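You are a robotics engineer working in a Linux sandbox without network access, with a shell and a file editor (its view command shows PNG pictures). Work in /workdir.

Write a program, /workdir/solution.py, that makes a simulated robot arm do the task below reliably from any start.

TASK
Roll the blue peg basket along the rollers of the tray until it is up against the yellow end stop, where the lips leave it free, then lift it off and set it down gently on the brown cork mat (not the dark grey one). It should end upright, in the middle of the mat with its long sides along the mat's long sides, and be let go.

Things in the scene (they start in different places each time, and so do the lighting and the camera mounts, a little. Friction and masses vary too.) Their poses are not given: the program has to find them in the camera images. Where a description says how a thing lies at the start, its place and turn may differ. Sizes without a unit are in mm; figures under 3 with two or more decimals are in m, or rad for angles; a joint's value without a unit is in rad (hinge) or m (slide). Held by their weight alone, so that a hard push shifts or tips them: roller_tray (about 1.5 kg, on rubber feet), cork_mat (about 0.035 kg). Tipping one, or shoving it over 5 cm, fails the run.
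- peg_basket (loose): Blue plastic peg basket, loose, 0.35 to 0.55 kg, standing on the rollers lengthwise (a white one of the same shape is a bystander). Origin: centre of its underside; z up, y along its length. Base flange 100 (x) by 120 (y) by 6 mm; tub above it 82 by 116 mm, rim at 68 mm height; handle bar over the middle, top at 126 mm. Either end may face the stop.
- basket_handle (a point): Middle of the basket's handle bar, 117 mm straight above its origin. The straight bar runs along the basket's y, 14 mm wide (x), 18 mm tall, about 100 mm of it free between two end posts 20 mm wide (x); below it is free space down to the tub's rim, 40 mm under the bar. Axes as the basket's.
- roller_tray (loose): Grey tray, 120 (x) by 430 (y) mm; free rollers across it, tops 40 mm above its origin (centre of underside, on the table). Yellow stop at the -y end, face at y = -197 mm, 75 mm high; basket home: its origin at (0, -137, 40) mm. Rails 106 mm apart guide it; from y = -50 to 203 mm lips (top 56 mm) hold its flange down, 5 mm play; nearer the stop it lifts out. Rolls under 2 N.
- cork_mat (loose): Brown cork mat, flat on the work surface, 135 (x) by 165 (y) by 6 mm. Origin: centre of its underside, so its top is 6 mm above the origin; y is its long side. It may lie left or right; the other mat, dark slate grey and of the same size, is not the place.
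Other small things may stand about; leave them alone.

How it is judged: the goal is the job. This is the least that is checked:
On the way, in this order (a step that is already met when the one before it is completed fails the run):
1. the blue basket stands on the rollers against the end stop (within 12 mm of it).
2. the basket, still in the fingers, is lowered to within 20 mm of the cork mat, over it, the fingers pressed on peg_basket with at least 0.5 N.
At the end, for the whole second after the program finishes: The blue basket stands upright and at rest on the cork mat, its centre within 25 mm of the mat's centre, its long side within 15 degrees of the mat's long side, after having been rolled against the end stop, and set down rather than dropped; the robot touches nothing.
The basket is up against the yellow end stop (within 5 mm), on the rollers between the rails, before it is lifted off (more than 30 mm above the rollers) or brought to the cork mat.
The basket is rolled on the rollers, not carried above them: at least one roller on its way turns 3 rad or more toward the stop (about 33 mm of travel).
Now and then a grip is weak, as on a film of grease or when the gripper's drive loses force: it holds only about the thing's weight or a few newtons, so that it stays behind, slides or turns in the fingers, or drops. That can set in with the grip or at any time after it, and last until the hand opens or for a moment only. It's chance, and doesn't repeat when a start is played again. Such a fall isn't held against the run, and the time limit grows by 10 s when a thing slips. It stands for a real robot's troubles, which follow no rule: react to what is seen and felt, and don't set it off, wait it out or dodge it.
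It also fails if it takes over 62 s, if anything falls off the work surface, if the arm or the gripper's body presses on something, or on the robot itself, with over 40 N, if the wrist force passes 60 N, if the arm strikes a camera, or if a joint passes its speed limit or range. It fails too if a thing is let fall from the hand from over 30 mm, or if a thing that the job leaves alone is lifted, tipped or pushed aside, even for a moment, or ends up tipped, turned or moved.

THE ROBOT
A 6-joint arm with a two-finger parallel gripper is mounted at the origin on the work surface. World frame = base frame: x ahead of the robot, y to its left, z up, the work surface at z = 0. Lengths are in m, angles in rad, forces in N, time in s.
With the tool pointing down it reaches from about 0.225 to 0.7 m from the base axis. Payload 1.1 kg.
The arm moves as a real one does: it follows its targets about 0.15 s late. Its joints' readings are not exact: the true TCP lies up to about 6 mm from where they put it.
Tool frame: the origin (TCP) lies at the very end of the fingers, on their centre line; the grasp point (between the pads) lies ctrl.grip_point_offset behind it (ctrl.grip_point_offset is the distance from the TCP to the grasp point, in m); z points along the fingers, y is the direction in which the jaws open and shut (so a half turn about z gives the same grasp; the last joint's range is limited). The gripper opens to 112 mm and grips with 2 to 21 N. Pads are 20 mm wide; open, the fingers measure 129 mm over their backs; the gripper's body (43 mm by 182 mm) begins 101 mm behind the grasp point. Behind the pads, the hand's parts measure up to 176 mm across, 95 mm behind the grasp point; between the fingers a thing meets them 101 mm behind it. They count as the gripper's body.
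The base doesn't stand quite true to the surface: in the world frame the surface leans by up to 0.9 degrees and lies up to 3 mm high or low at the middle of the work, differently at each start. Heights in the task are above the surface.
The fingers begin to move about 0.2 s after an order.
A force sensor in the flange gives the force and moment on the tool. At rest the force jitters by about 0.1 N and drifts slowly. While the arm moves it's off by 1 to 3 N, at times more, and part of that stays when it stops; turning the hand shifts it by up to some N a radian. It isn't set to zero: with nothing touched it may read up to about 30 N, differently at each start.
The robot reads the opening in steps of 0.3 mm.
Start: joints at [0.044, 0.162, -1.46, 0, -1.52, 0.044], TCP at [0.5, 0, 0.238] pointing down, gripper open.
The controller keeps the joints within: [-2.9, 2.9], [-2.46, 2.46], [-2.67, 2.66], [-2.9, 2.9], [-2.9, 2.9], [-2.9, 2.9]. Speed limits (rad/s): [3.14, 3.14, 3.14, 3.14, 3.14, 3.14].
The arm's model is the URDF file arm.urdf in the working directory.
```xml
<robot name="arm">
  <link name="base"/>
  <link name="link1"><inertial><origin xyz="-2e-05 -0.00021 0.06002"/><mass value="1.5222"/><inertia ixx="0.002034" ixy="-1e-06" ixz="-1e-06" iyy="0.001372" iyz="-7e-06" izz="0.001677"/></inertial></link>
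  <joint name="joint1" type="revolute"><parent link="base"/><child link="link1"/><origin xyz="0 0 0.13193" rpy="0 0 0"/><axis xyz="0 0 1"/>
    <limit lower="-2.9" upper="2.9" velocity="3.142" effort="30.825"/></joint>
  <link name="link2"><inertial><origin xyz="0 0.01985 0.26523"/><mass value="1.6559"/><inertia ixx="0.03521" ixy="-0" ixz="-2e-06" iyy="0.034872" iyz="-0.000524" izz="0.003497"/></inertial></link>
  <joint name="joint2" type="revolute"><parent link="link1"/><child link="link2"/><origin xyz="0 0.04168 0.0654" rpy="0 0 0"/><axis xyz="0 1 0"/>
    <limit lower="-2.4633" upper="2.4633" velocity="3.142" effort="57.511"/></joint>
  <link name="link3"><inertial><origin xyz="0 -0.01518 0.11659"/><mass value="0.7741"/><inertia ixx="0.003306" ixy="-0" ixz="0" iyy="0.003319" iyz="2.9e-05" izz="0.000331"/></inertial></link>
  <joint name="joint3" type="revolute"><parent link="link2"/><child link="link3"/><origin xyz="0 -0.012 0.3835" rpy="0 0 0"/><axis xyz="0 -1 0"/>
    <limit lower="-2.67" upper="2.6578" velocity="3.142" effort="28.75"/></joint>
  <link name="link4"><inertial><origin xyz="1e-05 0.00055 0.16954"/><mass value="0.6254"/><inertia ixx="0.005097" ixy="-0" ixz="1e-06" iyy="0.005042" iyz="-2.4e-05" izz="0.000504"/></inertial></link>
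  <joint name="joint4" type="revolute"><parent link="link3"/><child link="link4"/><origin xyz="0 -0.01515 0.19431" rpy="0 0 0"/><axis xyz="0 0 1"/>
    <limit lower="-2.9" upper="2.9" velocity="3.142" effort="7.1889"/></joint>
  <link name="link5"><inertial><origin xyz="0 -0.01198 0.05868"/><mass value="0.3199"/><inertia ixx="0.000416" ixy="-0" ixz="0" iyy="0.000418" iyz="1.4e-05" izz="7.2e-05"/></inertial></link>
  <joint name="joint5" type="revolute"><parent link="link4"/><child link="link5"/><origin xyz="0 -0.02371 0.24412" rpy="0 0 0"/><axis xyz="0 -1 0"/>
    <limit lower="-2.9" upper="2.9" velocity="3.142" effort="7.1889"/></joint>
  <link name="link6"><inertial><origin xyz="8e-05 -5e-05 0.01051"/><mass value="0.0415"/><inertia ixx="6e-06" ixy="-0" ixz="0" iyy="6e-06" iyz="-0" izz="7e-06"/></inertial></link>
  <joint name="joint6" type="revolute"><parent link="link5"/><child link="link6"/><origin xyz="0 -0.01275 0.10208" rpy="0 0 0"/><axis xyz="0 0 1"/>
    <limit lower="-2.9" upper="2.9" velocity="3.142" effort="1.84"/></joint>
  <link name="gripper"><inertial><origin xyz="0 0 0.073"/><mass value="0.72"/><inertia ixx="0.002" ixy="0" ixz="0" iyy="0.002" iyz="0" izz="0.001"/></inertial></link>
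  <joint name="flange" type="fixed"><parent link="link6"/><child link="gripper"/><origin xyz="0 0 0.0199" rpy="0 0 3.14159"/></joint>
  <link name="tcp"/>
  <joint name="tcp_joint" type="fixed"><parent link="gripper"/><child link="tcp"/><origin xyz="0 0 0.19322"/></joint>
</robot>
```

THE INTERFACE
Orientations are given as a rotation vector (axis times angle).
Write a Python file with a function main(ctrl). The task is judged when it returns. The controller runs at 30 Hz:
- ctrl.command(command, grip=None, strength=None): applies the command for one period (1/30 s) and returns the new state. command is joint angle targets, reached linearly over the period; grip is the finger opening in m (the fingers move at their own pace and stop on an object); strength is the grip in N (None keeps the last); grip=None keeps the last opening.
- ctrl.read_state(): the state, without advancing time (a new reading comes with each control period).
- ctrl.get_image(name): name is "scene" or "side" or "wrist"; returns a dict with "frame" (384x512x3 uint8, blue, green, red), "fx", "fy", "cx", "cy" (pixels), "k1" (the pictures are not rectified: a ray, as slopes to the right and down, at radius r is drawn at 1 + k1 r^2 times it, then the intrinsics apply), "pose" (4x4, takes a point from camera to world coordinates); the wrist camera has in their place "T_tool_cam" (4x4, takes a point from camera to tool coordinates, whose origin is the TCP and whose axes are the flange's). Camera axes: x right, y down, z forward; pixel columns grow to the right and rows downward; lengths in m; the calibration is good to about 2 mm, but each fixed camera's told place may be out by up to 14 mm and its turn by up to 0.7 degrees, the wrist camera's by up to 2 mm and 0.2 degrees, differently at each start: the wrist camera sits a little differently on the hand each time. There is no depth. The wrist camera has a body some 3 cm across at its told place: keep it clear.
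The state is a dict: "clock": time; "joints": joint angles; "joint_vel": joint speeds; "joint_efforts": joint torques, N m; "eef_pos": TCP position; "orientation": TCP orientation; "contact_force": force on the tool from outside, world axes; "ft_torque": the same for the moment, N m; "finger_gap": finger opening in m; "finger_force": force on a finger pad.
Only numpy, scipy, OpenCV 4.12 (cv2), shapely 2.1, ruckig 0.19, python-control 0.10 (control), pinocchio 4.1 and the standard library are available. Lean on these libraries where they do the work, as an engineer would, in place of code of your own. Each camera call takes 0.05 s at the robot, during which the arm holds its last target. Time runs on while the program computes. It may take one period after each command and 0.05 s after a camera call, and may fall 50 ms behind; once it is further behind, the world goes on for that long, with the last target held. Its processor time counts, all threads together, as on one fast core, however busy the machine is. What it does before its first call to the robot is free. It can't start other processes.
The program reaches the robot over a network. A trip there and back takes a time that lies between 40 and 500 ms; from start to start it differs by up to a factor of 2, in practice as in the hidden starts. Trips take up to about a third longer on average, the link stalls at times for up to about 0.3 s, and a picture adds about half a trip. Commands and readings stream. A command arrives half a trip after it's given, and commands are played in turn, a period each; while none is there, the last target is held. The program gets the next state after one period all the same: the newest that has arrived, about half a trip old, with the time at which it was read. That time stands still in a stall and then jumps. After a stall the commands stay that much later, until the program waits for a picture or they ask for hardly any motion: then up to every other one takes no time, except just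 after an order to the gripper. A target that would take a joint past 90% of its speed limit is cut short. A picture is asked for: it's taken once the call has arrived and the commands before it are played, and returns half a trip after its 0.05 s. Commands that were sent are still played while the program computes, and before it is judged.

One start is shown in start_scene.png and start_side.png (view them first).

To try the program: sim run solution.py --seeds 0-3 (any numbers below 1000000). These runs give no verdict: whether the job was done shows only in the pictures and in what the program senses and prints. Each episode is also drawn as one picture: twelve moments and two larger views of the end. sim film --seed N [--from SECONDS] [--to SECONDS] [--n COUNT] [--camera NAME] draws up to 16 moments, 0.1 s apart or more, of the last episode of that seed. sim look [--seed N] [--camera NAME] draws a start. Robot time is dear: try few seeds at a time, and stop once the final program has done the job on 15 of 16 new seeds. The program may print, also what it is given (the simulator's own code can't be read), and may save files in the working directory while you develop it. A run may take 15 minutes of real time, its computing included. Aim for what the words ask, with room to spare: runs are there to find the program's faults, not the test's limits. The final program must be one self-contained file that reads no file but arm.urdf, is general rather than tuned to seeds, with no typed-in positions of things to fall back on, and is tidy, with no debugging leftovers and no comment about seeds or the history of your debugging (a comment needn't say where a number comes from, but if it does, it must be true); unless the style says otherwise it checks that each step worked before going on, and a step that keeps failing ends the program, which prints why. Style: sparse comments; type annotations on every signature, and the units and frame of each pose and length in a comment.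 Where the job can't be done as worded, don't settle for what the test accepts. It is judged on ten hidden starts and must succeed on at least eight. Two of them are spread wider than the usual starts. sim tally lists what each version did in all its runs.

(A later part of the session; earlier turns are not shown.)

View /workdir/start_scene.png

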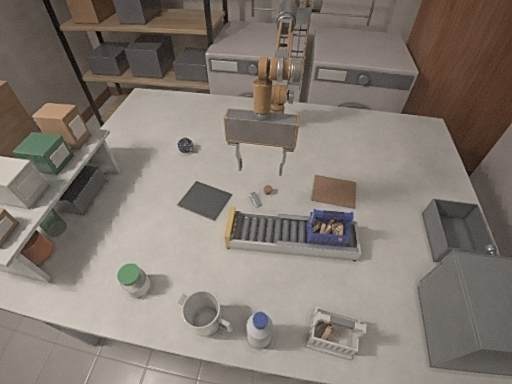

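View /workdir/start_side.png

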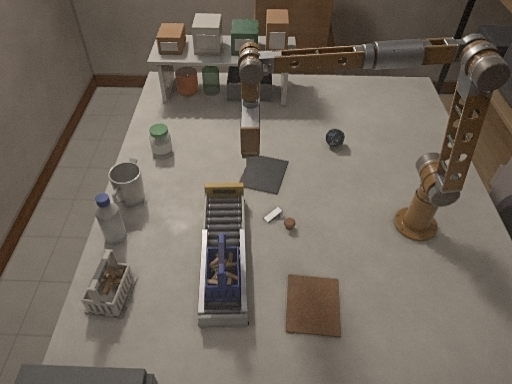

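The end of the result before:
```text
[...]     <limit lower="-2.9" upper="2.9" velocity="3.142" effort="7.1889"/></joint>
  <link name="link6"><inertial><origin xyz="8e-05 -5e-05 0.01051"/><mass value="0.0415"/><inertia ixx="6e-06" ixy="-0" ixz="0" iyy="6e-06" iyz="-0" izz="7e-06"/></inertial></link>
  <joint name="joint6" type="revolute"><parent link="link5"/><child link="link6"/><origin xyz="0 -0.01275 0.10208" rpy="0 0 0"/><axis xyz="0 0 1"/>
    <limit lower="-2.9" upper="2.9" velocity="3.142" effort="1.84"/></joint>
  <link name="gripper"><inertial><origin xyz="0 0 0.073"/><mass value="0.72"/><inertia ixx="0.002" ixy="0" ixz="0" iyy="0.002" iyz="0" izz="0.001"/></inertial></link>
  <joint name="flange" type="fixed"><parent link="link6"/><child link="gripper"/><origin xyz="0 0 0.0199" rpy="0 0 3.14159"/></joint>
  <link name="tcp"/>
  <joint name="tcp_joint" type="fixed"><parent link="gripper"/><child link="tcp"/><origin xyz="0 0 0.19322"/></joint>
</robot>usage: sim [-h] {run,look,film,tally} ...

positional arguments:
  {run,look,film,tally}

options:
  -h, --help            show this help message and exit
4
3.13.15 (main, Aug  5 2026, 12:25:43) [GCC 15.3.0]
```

```bash
cd /workdir; for c in run look film tally; do sim $c --help; done; ls pics; sim tally
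```

```bash
cd /workdir; time sim look --seed 1; sim look --seed 1 --camera wrist; ls pics
```

```text
usage: sim run [-h] [--seeds SEEDS] [--film] program

positional arguments:
  program

options:
  -h, --help     show this help message and exit
  --seeds SEEDS
  --film
usage: sim look [-h] [--seed SEED] [--camera CAMERA]

options:
  -h, --help       show this help message and exit
  --seed SEED
  --camera CAMERA
usage: sim film [-h] [--seed SEED] [--from START] [--to STOP] [--n N]
                [--camera CAMERA]

options:
  -h, --help       show this help message and exit
  --seed SEED
  --from START
  --to STOP
  --n N
  --camera CAMERA
usage: sim tally [-h] [program]

positional arguments:
  program

options:
  -h, --help  show this help message and exit
no runs yet
```

```text
picture: /workdir/pics/look_1.png
picture: /workdir/pics/look_2.png
look_1.png
look_2.png

real	0m2.541s
user	0m0.023s
sys	0m0.008s
```

View /workdir/pics/look_1.png

View /workdir/pics/look_2.png

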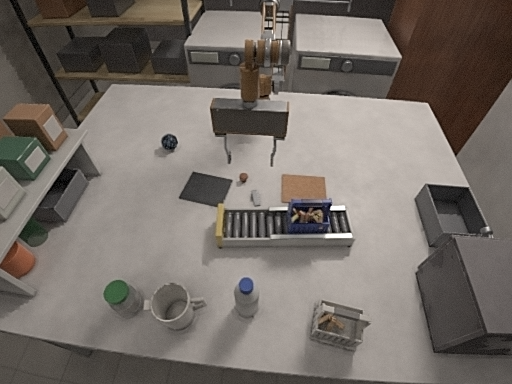

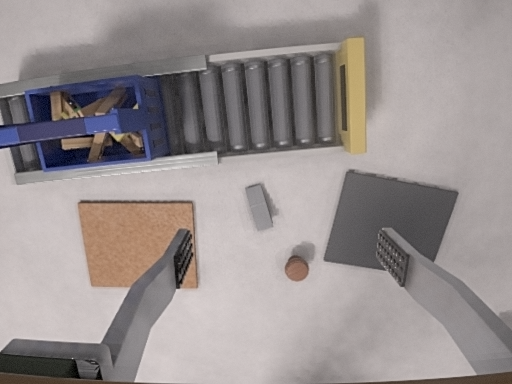

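```bash
cd /workdir; mkdir -p dev; for s in 2 3 4 5 6 7 8 9 10 11 12 13; do for c in scene wrist; do p=$(sim look --seed $s --camera $c | sed 's/picture: //'); mv $p dev/look_${s}_$c.png; done; done
python3 -c "
import cv2,numpy as np
for c in ['scene','wrist']:
    ims=[cv2.imread(f'dev/look_{s}_{c}.png') for s in range(2,14)]
    cv2.imwrite(f'dev/m_{c}.png',np.vstack([np.hstack(ims[i:i+3]) for i in range(0,12,3)]))
"
```

View /workdir/dev/m_scene.png

View /workdir/dev/m_wrist.png

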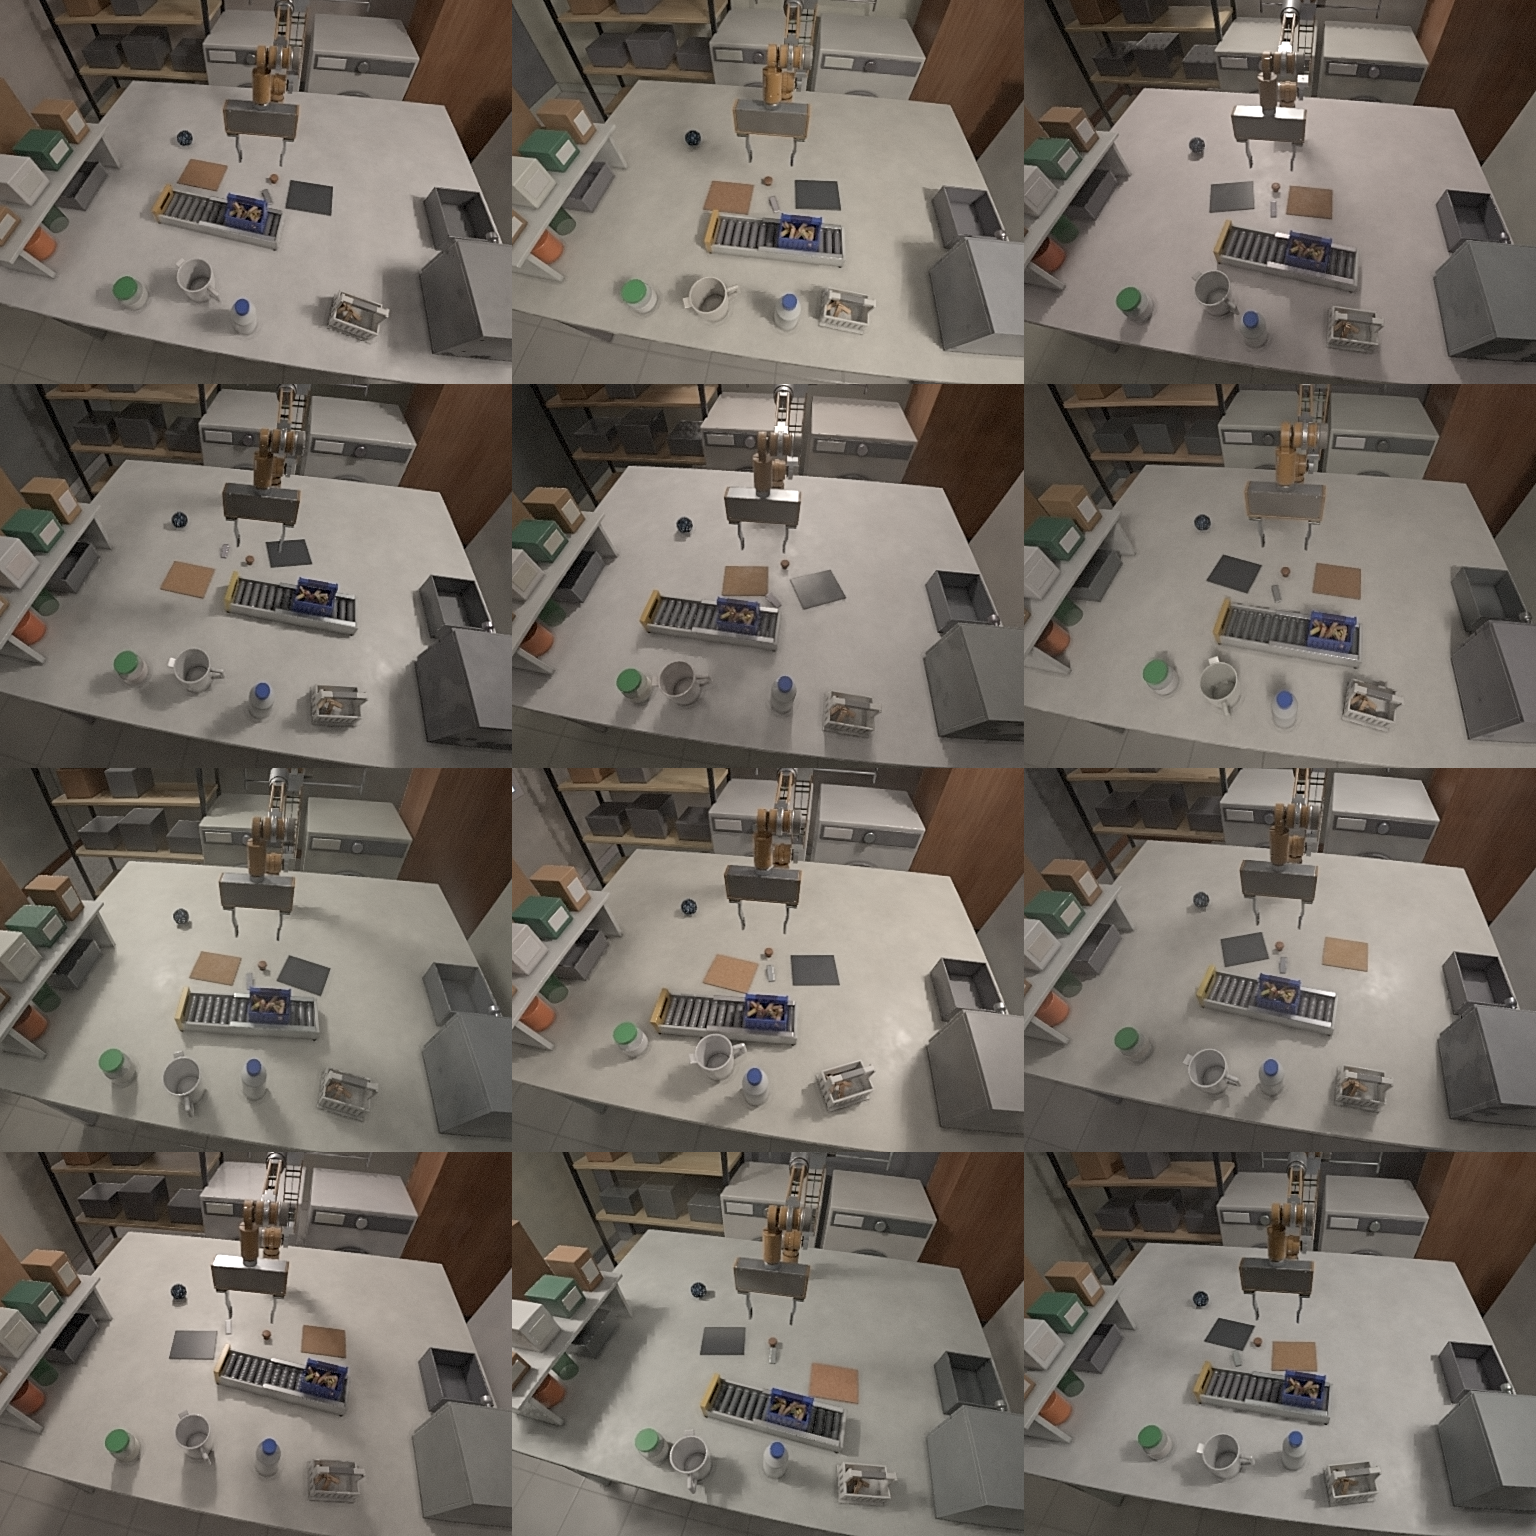

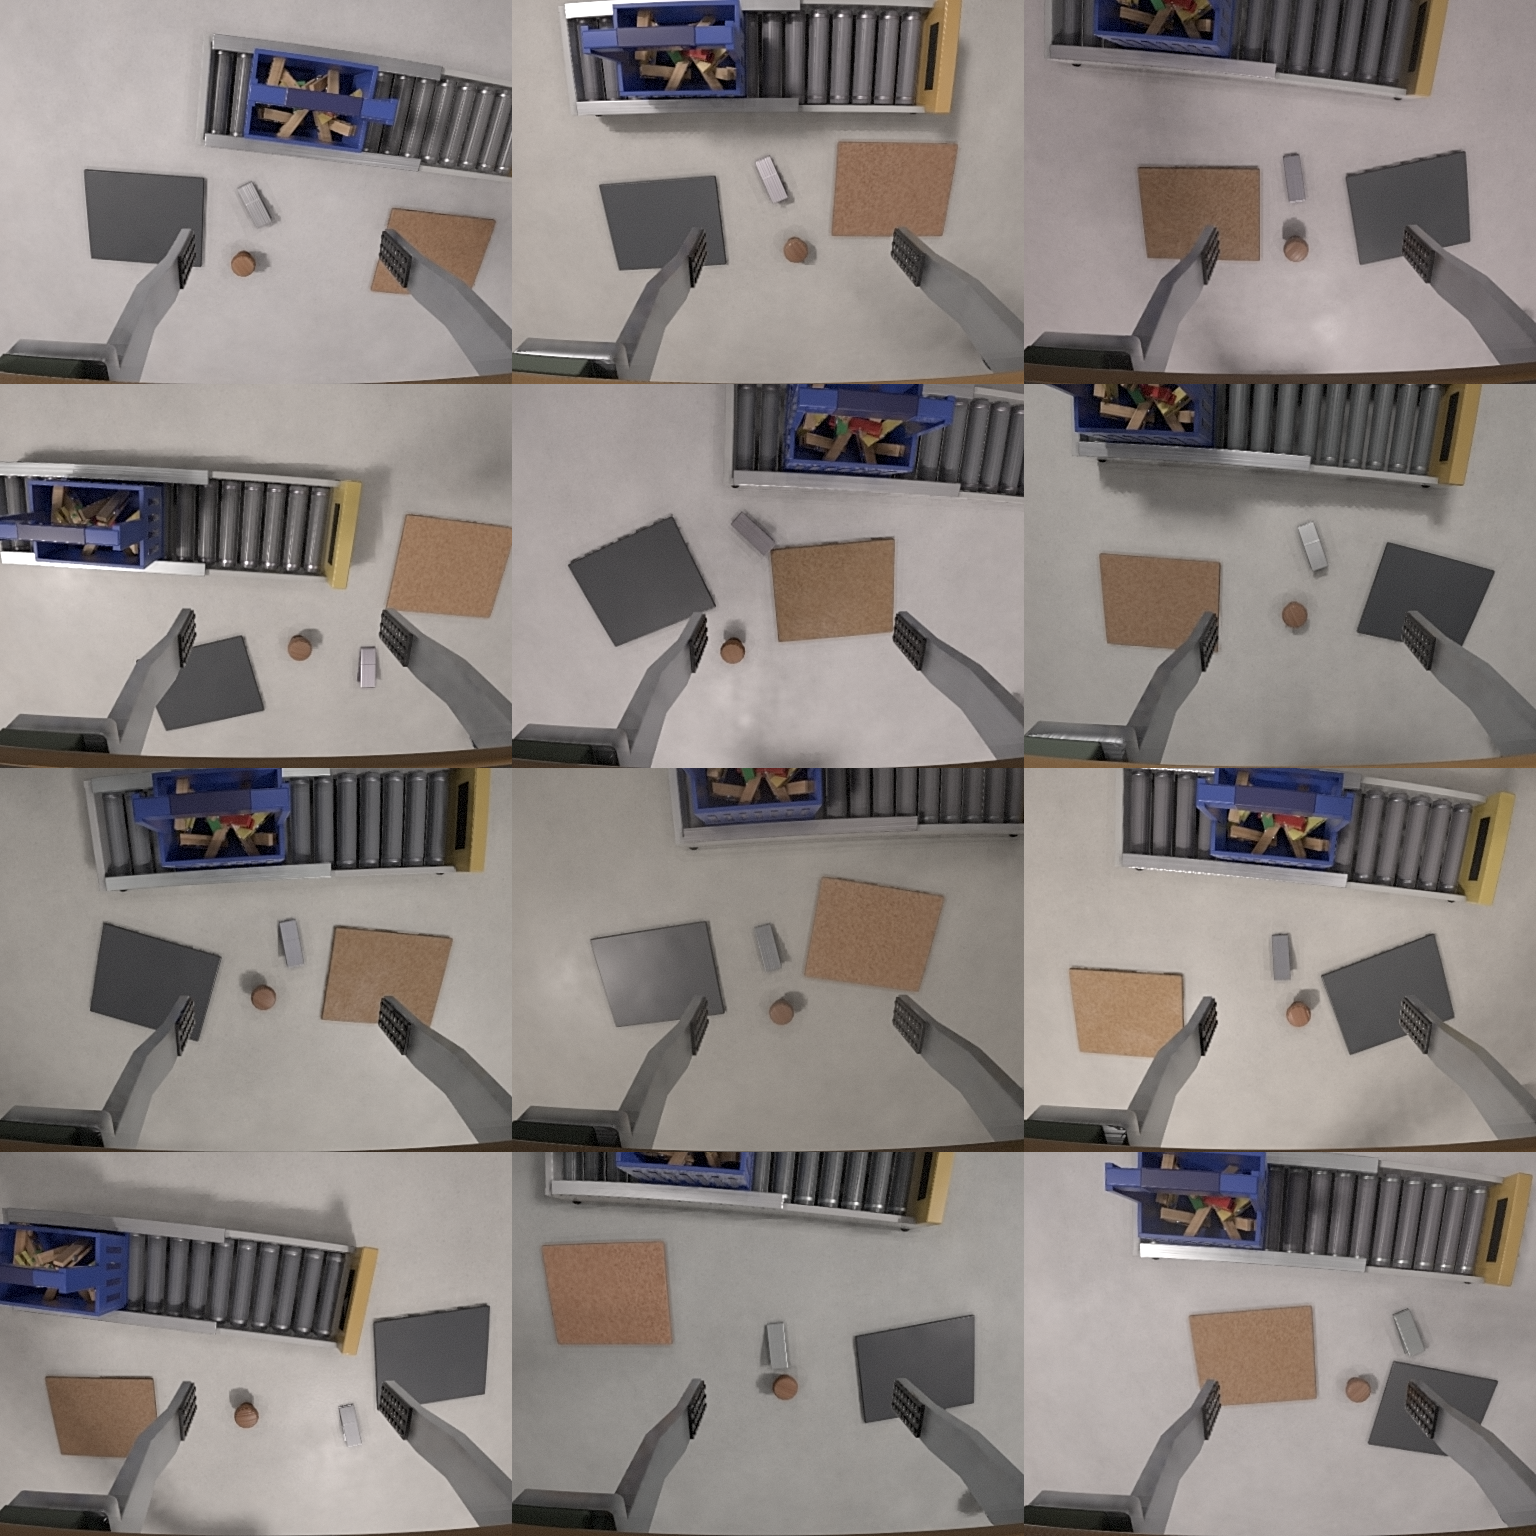

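```bash
cd /workdir; cat > dev/probe.py <<'E'
import numpy as np, pinocchio as pin, pickle, cv2, time
from scipy.spatial.transform import Rotation as Rot
M=pin.buildModelFromUrdf('arm.urdf');D=M.createData();F=M.getFrameId('tcp')
def fk(q):
    pin.framesForwardKinematics(M,D,q);return D.oMf[F].homogeneous.copy()
def ik(p,R,q):
    q=q.copy()
    for _ in range(30):
        T=fk(q);e=np.r_[p-T[:3,3],pin.log3(R@T[:3,:3].T)]
        if np.linalg.norm(e)<1e-6:break
        J=pin.computeFrameJacobian(M,D,q,F,pin.LOCAL_WORLD_ALIGNED)
        q+=np.linalg.solve(J.T@J+1e-6*np.eye(6),J.T@e)
    return q
def main(ctrl):
    s=ctrl.read_state();print(s,ctrl.grip_point_offset,[a for a in dir(ctrl) if a[0]!='_'])
    q=np.array(s['joints']);T0=fk(q);print(T0)
    out=[];log=[]
    def snap(n):
        im=ctrl.get_image(n);st=ctrl.read_state();out.append((n,im,st));print(n,st['clock']);return im
    for n in['scene','side','wrist']:
        im=snap(n);print({k:v for k,v in im.items() if k!='frame'})
    R0=np.diag([-1.,1,-1]) if T0[0,0]<0 else np.diag([1.,-1,-1])
    im=out[0][1];h=cv2.cvtColor(im['frame'],cv2.COLOR_BGR2HSV)
    m=((h[...,0]>105)&(h[...,0]<130)&(h[...,1]>110)).astype('u1');m=cv2.morphologyEx(m,cv2.MORPH_CLOSE,np.ones((7,7)))
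    n,l,st,c=cv2.connectedComponentsWithStats(m);u,v=c[1+np.argmax(st[1:,4])]
    P=np.array(im['pose']);d=P[:3,:3]@[(u-im['cx'])/im['fx'],(v-im['cy'])/im['fy'],1];b=P[:3,3]+d*(0.11-P[2,3])/d[2];print('basket',b)
    def go(p,yaw,T,grip=None):
        nonlocal q
        q1=ik(np.array(p),Rot.from_euler('z',yaw).as_matrix()@R0,q)
        n=int(T*30)
        for i in range(1,n+16):
            t=min(i/n,1);log.append(ctrl.command(q+(q1-q)*(10*t**3-15*t**4+6*t**5),grip))
        q=q1;print(q)
    go([b[0]-0.08,b[1]-0.12,0.30],0,1.2);snap('wrist')
    go([b[0],b[1]-0.1,0.28],-np.pi/2,1.8);snap('wrist')
    go([b[0],b[1],0.21],-np.pi/2,1.2);snap('wrist');snap('side');snap('scene')
    go([b[0],b[1],0.22],-np.pi/2,.3,0.0);go([b[0],b[1],0.22],-np.pi/2,.5,0.0);snap('wrist')
    pickle.dump((out,log),open('dev/probe.pkl','wb'))
E
sim run dev/probe.py --seeds 3
```

```text
seed 3: ran (10.2 s)
  peaks (forces smoothed over 0.04 s; joint_speed as a share of its limit): {'wrist_N': 0.89, 'joint_speed': 0.52}
  printed:
    {'clock': 0.0, 'joints': array([ 0.04624473,  0.16150456, -1.45997471,  0.00291917, -1.52019393,
            0.04385915]), 'joint_vel': array([ 0.00013247,  0.00046664,  0.00049037,  0.0007098 , -0.00017708,
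           -0.00069587]), 'joint_efforts': array([-2.07000243e-02, -1.21527201e+01,  9.01618008e+00, -4.43152529e-01,
           -1.48123602e-01, -2.13088848e-03]), 'eef_pos': array([0.49994167, 0.00210277, 0.23832294]), 'orientation': array([-3.13868183e+00, -3.51187888e-03,  3.32324482e-04]), 'contact_force': array([4.16841502, 0.30006879, 1.00811567]), 'ft_torque': array([-0.00588445, -0.06015812,  0.01514422]), 'finger_force': 0.0, 'finger_gap': 0.11165} 0.0115 ['Unreachable', 'command', 'get_image', 'grip_point_offset', 'read_state']
    [[ 9.99997468e-01  2.24014299e-03 -2.15014529e-04  4.99941668e-01]
     [ 2.24075896e-03 -9.99993260e-01  2.90859814e-03  2.10277233e-03]
     [-2.08497404e-04 -2.90907257e-03 -9.99995747e-01  2.38322944e-01]
     [ 0.00000000e+00  0.00000000e+00  0.00000000e+00  1.00000000e+00]]
    scene 0.1167
    {'fx': 281.2695860945216, 'fy': 281.2695860945216, 'cx': 252.97121997577176, 'cy': 191.39092297707617, 'k1': -0.06785274414117522, 'pose': array([[-0.14471003,  0.79057949, -0.59501519,  1.05582045],
           [ 0.98945746,  0.11213122, -0.09165443,  0.07539298],
           [-0.00574033, -0.60200553, -0.79847128,  0.83383761],
           [ 0.        ,  0.        ,  0.        ,  1.        ]])}
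    side 0.2833
    {'fx': 413.6574823349937, 'fy': 413.6574823349937, 'cx': 246.5246310413888, 'cy': 192.10103414157498, 'k1': -0.014359902378899255, 'pose': array([[-0.999149  , -0.02065333,  0.03570323,  0.44942353],
           [-0.03998231,  0.69763765, -0.71533427,  0.80781835],
           [-0.01013389, -0.71615302, -0.69786973,  0.93517471],
           [ 0.        ,  0.        ,  0.        ,  1.        ]])}
    wrist 0.4167
    {'fx': 311.46747481770296, 'fy': 311.46747481770296, 'cx': 253.3969082370611, 'cy': 192.97191635321383, 'k1': -0.07761126094902347, 'T_tool_cam': array([[ 5.86135771e-04, -9.62944427e-01, -2.69699253e-01,
             7.80481137e-02],
           [ 9.99999827e-01,  5.52359599e-04,  2.01128001e-04,
            -1.95743670e-02],
           [-4.47041160e-05, -2.69699325e-01,  9.62944584e-01,
            -1.72419469e-01],
           [ 0.00000000e+00,  0.00000000e+00,  0.00000000e+00,
             1.00000000e+00]])}
    basket [0.6140294  0.11863431 0.11      ]
    [ 3.85192386e-02  2.57542016e-01 -1.20580541e+00 -4.11276624e-11
     -1.67824523e+00  3.85218921e-02]
    wrist 2.275
    [ 6.60443281e-02  4.87010541e-01 -9.48903567e-01 -1.41316395e-10
     -1.70567854e+00  1.63684331e+00]
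    wrist 4.7333
    [ 2.25928257e-01  5.08245285e-01 -1.07887269e+00 -2.55728307e-10
     -1.55447467e+00  1.79672724e+00]
    wrist 6.6
    side 6.75
    scene 6.9
    [ 2.25928235e-01  5.08098648e-01 -1.05627220e+00 -8.70266152e-11
     -1.57722180e+00  1.79672722e+00]
    [ 2.25928235e-01  5.08098648e-01 -1.05627220e+00 -8.70266152e-11
     -1.57722180e+00  1.79672722e+00]
    wrist 8.8667
seed 3 drawn, picture: /workdir/pics/film_1_3.png
1 run
```

```bash
cd /workdir; python3 -c "
import pickle,cv2,numpy as np
o,l=pickle.load(open('dev/probe.pkl','rb'))
w=[cv2.resize(i['frame'],None,fx=2,fy=2,interpolation=cv2.INTER_CUBIC) for n,i,s in o if n=='wrist'][1:]
cv2.imwrite('dev/a.png',np.vstack([np.hstack(w[:2]),np.hstack(w[2:])]))
np.set_printoptions(precision=4,suppress=True,linewidth=200)
for s in l[::4]:print(round(s['clock'],3),s['eef_pos'],s['contact_force'].round(2),round(s['finger_gap'],4),round(s['finger_force'],2))
"
```

View /workdir/dev/a.png

View /workdir/pics/film_1_3.png

```text
0.458 [0.4999 0.0021 0.2383] [3.99 0.48 1.04] 0.1116 0.0
0.592 [0.4999 0.0022 0.2384] [3.84 0.27 1.02] 0.1116 0.0
0.717 [0.5002 0.0025 0.2392] [ 4.   -0.07 -0.17] 0.1116 0.0
0.85 [0.5014 0.0025 0.2435] [ 3.66  0.75 -0.6 ] 0.1116 0.0
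0.992 [0.505  0.0025 0.2503] [ 4.54  0.14 -0.67] 0.1116 0.0
1.117 [0.512  0.0022 0.2594] [ 5.51  0.43 -1.29] 0.1116 0.0
1.25 [0.5199 0.0015 0.2715] [ 3.25 -0.12  0.47] 0.1116 0.0
1.375 [0.5259 0.0008 0.2826] [ 4.21 -0.16  0.96] 0.1116 0.0
1.517 [0.5309 0.0001 0.2926] [ 3.45 -1.19 -0.4 ] 0.1116 0.0
1.65 [ 0.5332 -0.0006  0.2977] [3.07 0.18 0.04] 0.1116 0.0
1.783 [ 0.534  -0.001   0.2995] [ 3.68 -0.27  0.18] 0.1116 0.0
1.917 [ 0.534  -0.0013  0.2998] [ 3.72 -0.44 -0.14] 0.1116 0.0
2.05 [ 0.534  -0.0013  0.2999] [ 4.   -0.39 -0.06] 0.1116 0.0
2.342 [ 0.534  -0.0014  0.3   ] [ 3.51 -0.65 -0.52] 0.1116 0.0
2.483 [ 0.534  -0.0014  0.3   ] [ 3.84 -0.87 -0.52] 0.1116 0.0
2.608 [ 0.5345 -0.0014  0.3   ] [ 3.93  0.1  -0.41] 0.1116 0.0
2.742 [ 0.5363 -0.0013  0.2998] [ 4.18  0.06 -0.25] 0.1116 0.0
2.883 [ 0.5404 -0.001   0.2992] [ 3.51 -1.33  0.2 ] 0.1116 0.0
3.008 [0.5463 0.0001 0.2983] [ 3.26 -0.92 -0.15] 0.1116 0.0
3.142 [0.5548 0.002  0.2968] [ 2.9  -0.11  0.48] 0.1116 0.0
3.275 [0.565  0.0043 0.2947] [ 3.97  0.78 -0.42] 0.1116 0.0
3.408 [0.5759 0.007  0.2921] [ 3.88 -0.99  0.32] 0.1116 0.0
3.542 [0.5866 0.0097 0.2891] [2.81 0.41 0.37] 0.1116 0.0
3.683 [0.5966 0.0123 0.2859] [ 4.93 -1.43  1.02] 0.1116 0.0
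3.817 [0.6042 0.0144 0.2833] [ 5.68 -0.76  1.08] 0.1116 0.0
3.95 [0.6095 0.0159 0.2813] [ 4.39 -0.75  0.48] 0.1116 0.0
4.075 [0.6124 0.0167 0.2802] [ 2.87 -1.84  0.89] 0.1116 0.0
4.208 [0.6137 0.0173 0.2798] [ 4.24 -1.31  0.51] 0.1116 0.0
4.342 [0.614  0.0179 0.28  ] [ 3.3  -1.87  0.28] 0.1116 0.0
4.483 [0.614  0.0184 0.2801] [ 3.2  -1.7   0.84] 0.1116 0.0
4.758 [0.614  0.0187 0.28  ] [ 3.06 -1.3   0.43] 0.1116 0.0
4.908 [0.614  0.0187 0.28  ] [ 2.78 -1.35  0.6 ] 0.1116 0.0
5.042 [0.6143 0.0192 0.2799] [ 3.63 -1.67  0.12] 0.1116 0.0
5.158 [0.6159 0.0205 0.2785] [ 4.19 -3.3   0.21] 0.1116 0.0
5.292 [0.6168 0.0321 0.2705] [ 5.01 -2.25 -0.34] 0.1116 0.0
5.433 [0.6175 0.051  0.2572] [ 4.62 -1.4   1.41] 0.1116 0.0
5.567 [0.6174 0.0718 0.2429] [ 5.28 -1.54  1.01] 0.1116 0.0
5.708 [0.6163 0.0938 0.2286] [ 3.93 -0.2   2.31] 0.1116 0.0
5.817 [0.6149 0.108  0.2199] [ 5.01 -1.53  0.03] 0.1116 0.0
5.967 [0.614  0.1166 0.2127] [ 4.49 -0.87  0.44] 0.1116 0.0
6.1 [0.614  0.1186 0.2107] [ 4.29 -1.16  0.41] 0.1116 0.0
6.225 [0.6141 0.1185 0.2103] [ 3.93 -0.93  0.71] 0.1116 0.0
6.358 [0.6141 0.1185 0.2102] [ 4.39 -1.1   0.8 ] 0.1116 0.0
6.958 [0.6141 0.1184 0.2099] [ 3.99 -0.78  1.46] 0.1116 0.0
7.1 [0.6141 0.1184 0.21  ] [ 4.07 -0.88  1.23] 0.1116 0.0
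7.242 [0.6126 0.1182 0.212 ] [ 5.29 -1.65 -0.59] 0.1062 0.0
7.317 [0.6131 0.1184 0.2154] [ 3.3  -1.49 -0.29] 0.097 0.0
7.508 [0.6137 0.1185 0.2188] [ 3.89 -1.85 -0.95] 0.0718 0.0
7.625 [0.6138 0.1186 0.2193] [ 4.26 -1.9  -0.58] 0.0561 0.0
7.775 [0.614  0.1186 0.2195] [ 4.18 -2.1  -0.47] 0.036 0.0
7.9 [0.614  0.1186 0.2196] [ 3.94 -1.59 -0.12] 0.0191 0.0
8.033 [0.614  0.1186 0.2196] [ 4.17 -1.87 -0.17] 0.0029 0.0
8.175 [0.614  0.1186 0.2197] [ 4.24 -1.68 -0.43] 0.0003 0.0
8.308 [0.6141 0.1186 0.2196] [ 3.92 -1.72 -0.28] 0.0003 0.0
8.433 [0.614  0.1186 0.2197] [ 4.24 -1.73 -0.23] 0.0003 0.0
8.567 [0.6141 0.1186 0.2197] [ 4.06 -1.79 -0.45] 0.0003 0.0
8.708 [0.614  0.1186 0.2197] [ 4.34 -1.82 -0.53] 0.0003 0.0
```

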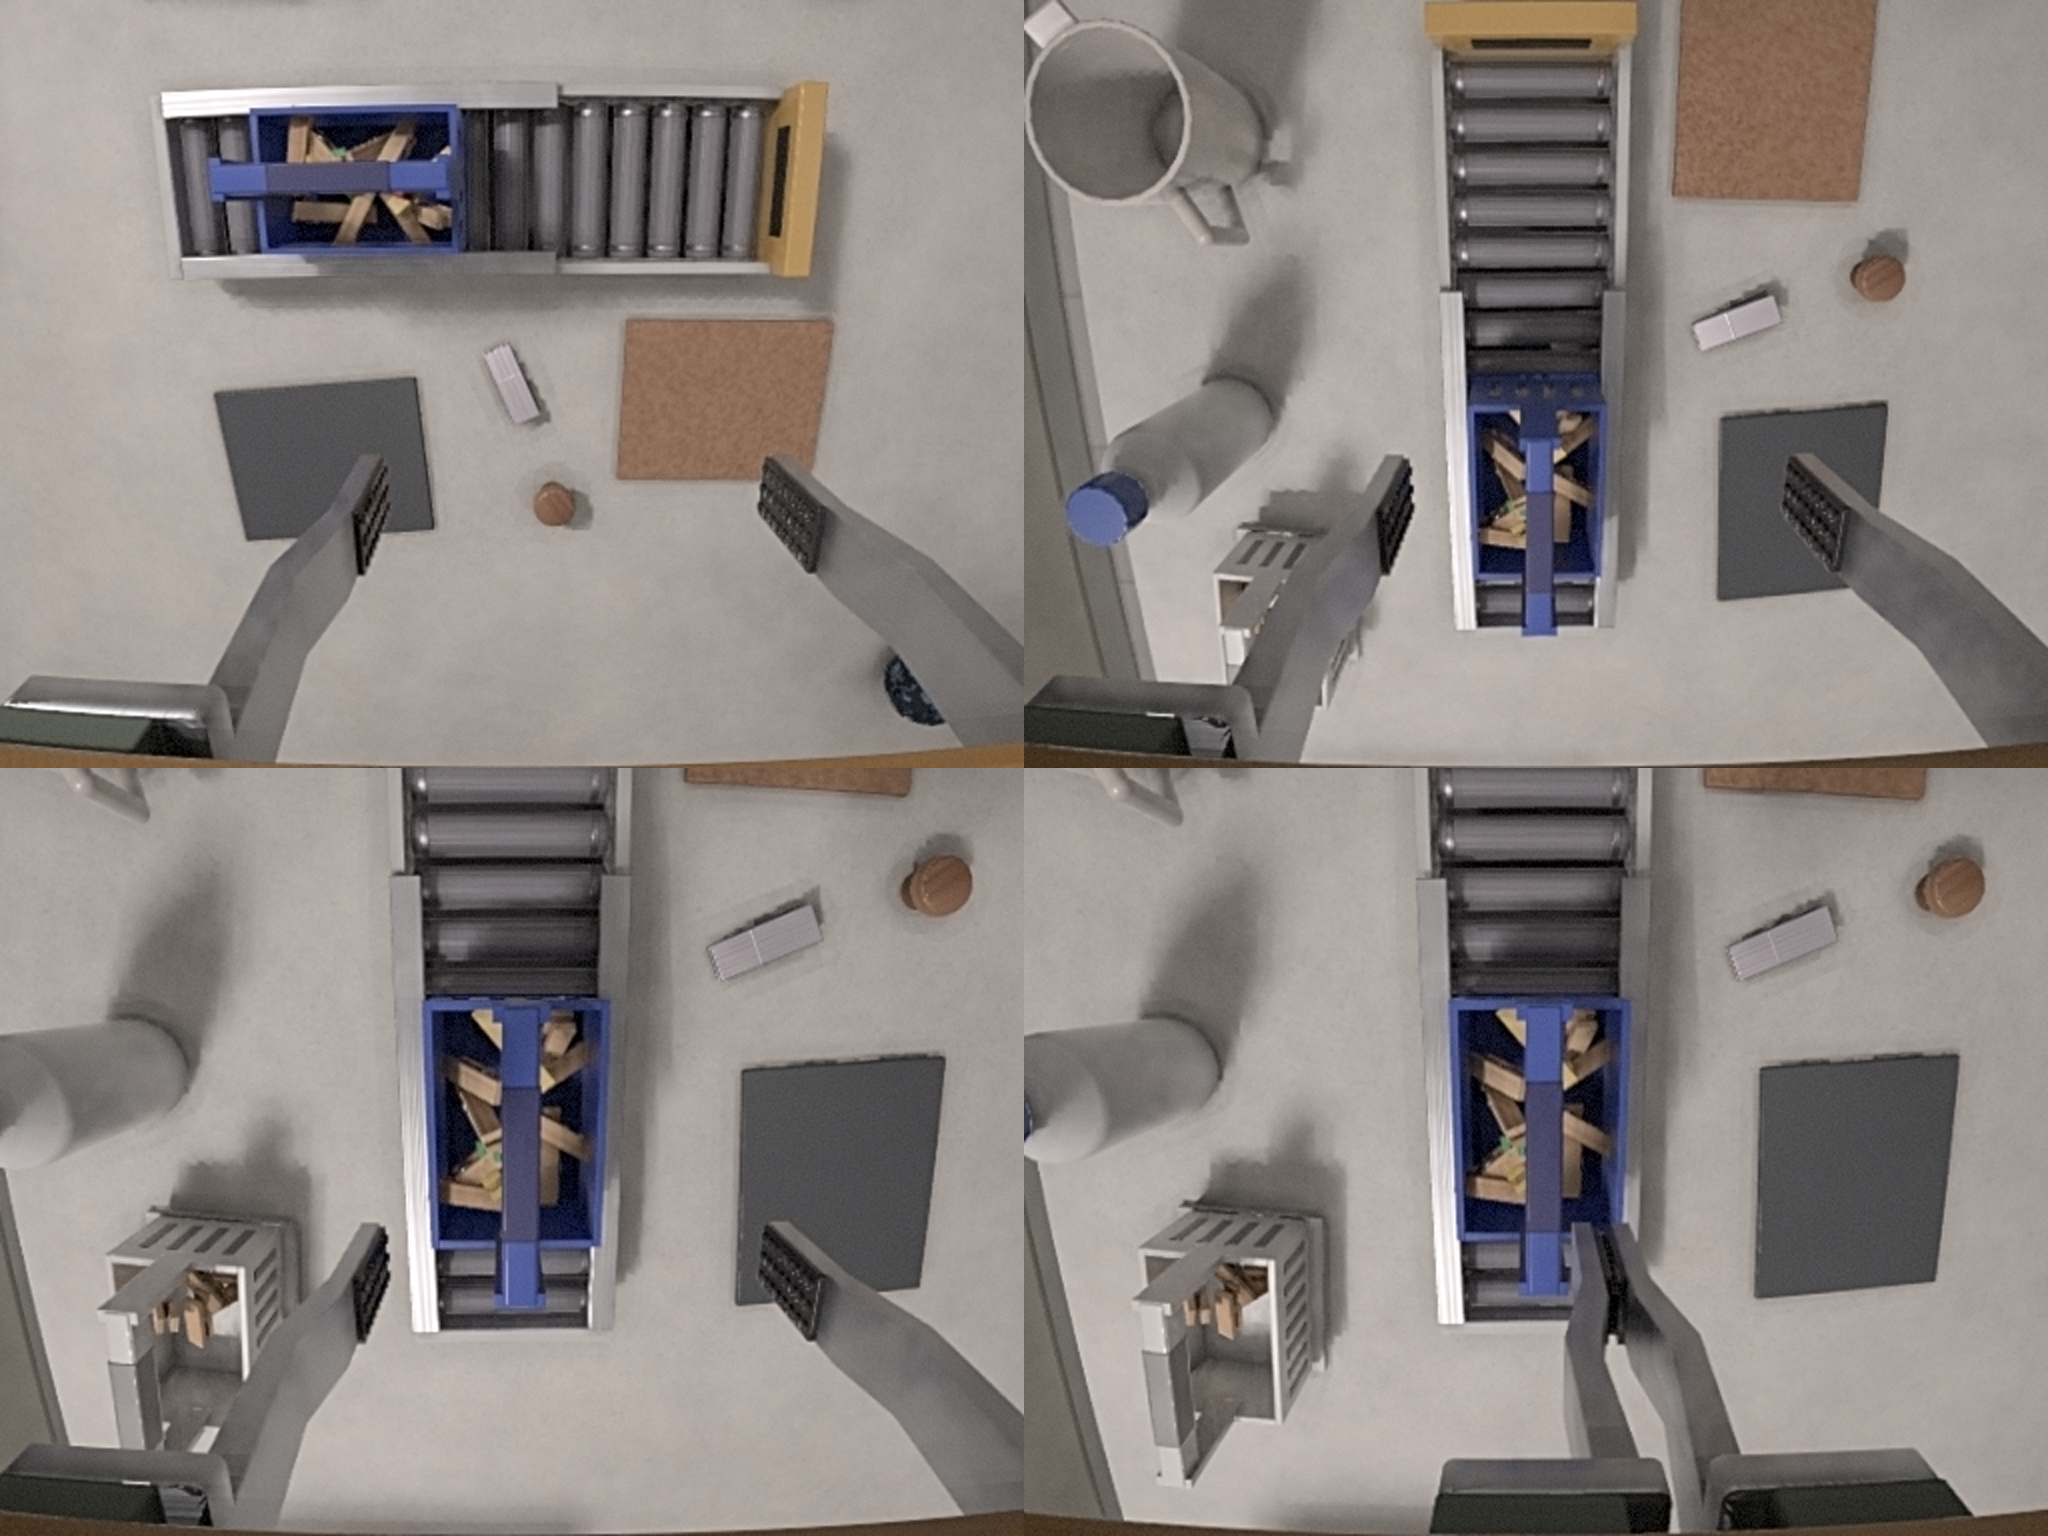

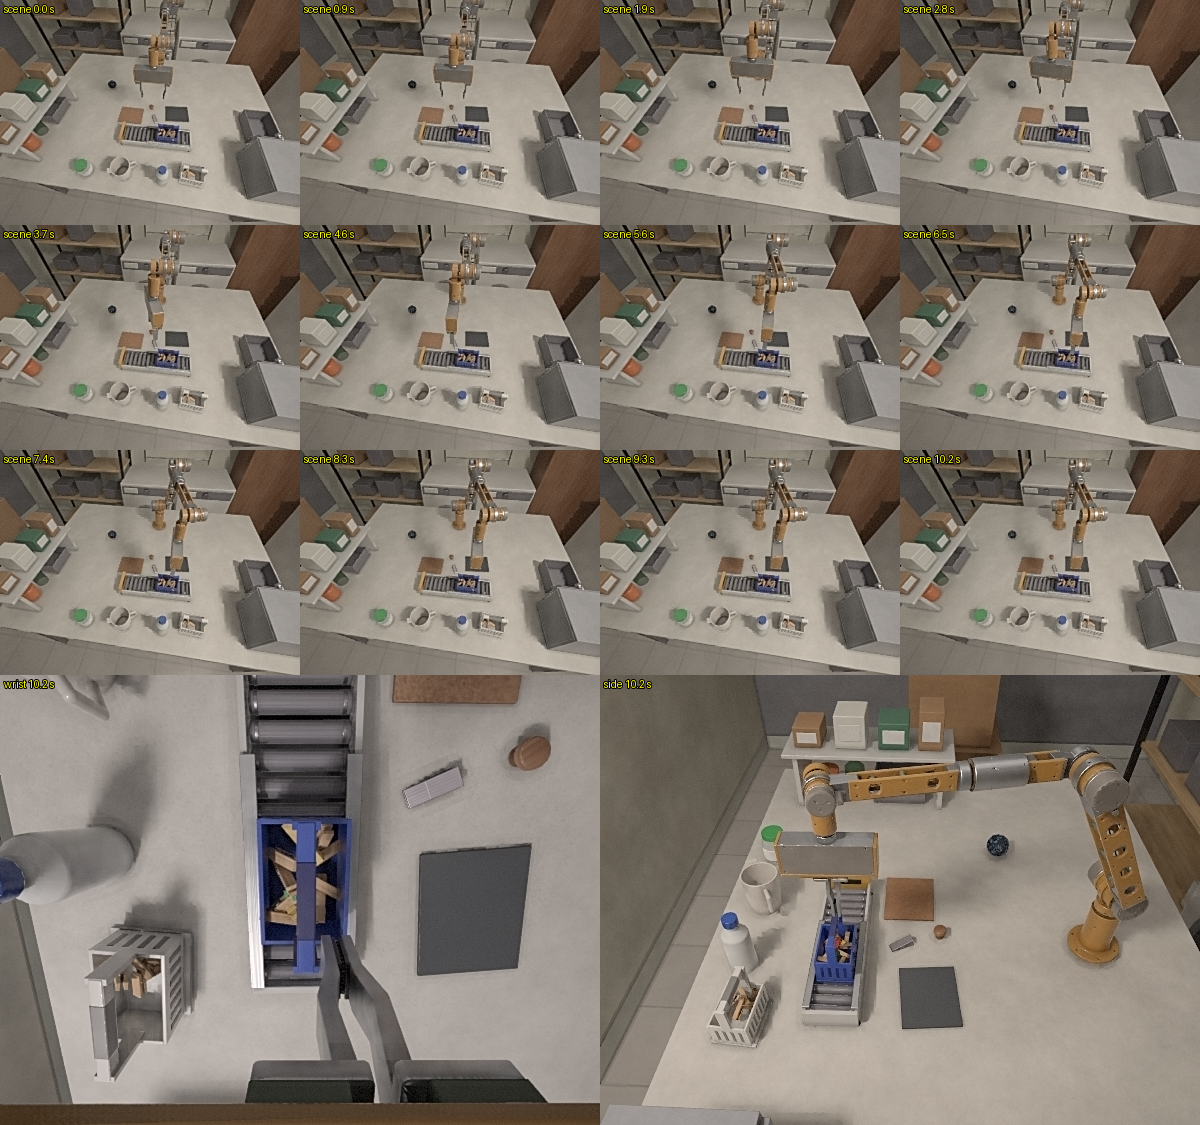

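```bash
cd /workdir; cat > dev/t0.py <<'E'
import pickle,cv2,numpy as np
o,l=pickle.load(open('dev/probe.pkl','rb'))
w=[i['frame'] for n,i,s in o if n=='wrist']
a=cv2.resize(w[3][100:290,190:330],None,fx=5,fy=5,interpolation=cv2.INTER_CUBIC)
f=a.astype('f4');b=(f[...,0]-np.maximum(f[...,1],f[...,2]))
b1=cv2.cvtColor(np.clip(b*3+40,0,255).astype('u1'),cv2.COLOR_GRAY2BGR)
b2=cv2.cvtColor(np.clip(b/(f.max(2)+15)*400+40,0,255).astype('u1'),cv2.COLOR_GRAY2BGR)
cv2.imwrite('dev/a.png',np.hstack([a,b1,b2]))
s=[i['frame'] for n,i,s in o if n=='side']
cv2.imwrite('dev/b.png',np.hstack([cv2.resize(s[0][130:380,60:330],None,fx=4,fy=4,interpolation=cv2.INTER_CUBIC),cv2.resize(w[1][0:250,290:480],None,fx=4,fy=4,interpolation=cv2.INTER_CUBIC)]))
E
python3 dev/t0.py
```

View /workdir/dev/a.png

View /workdir/dev/b.png

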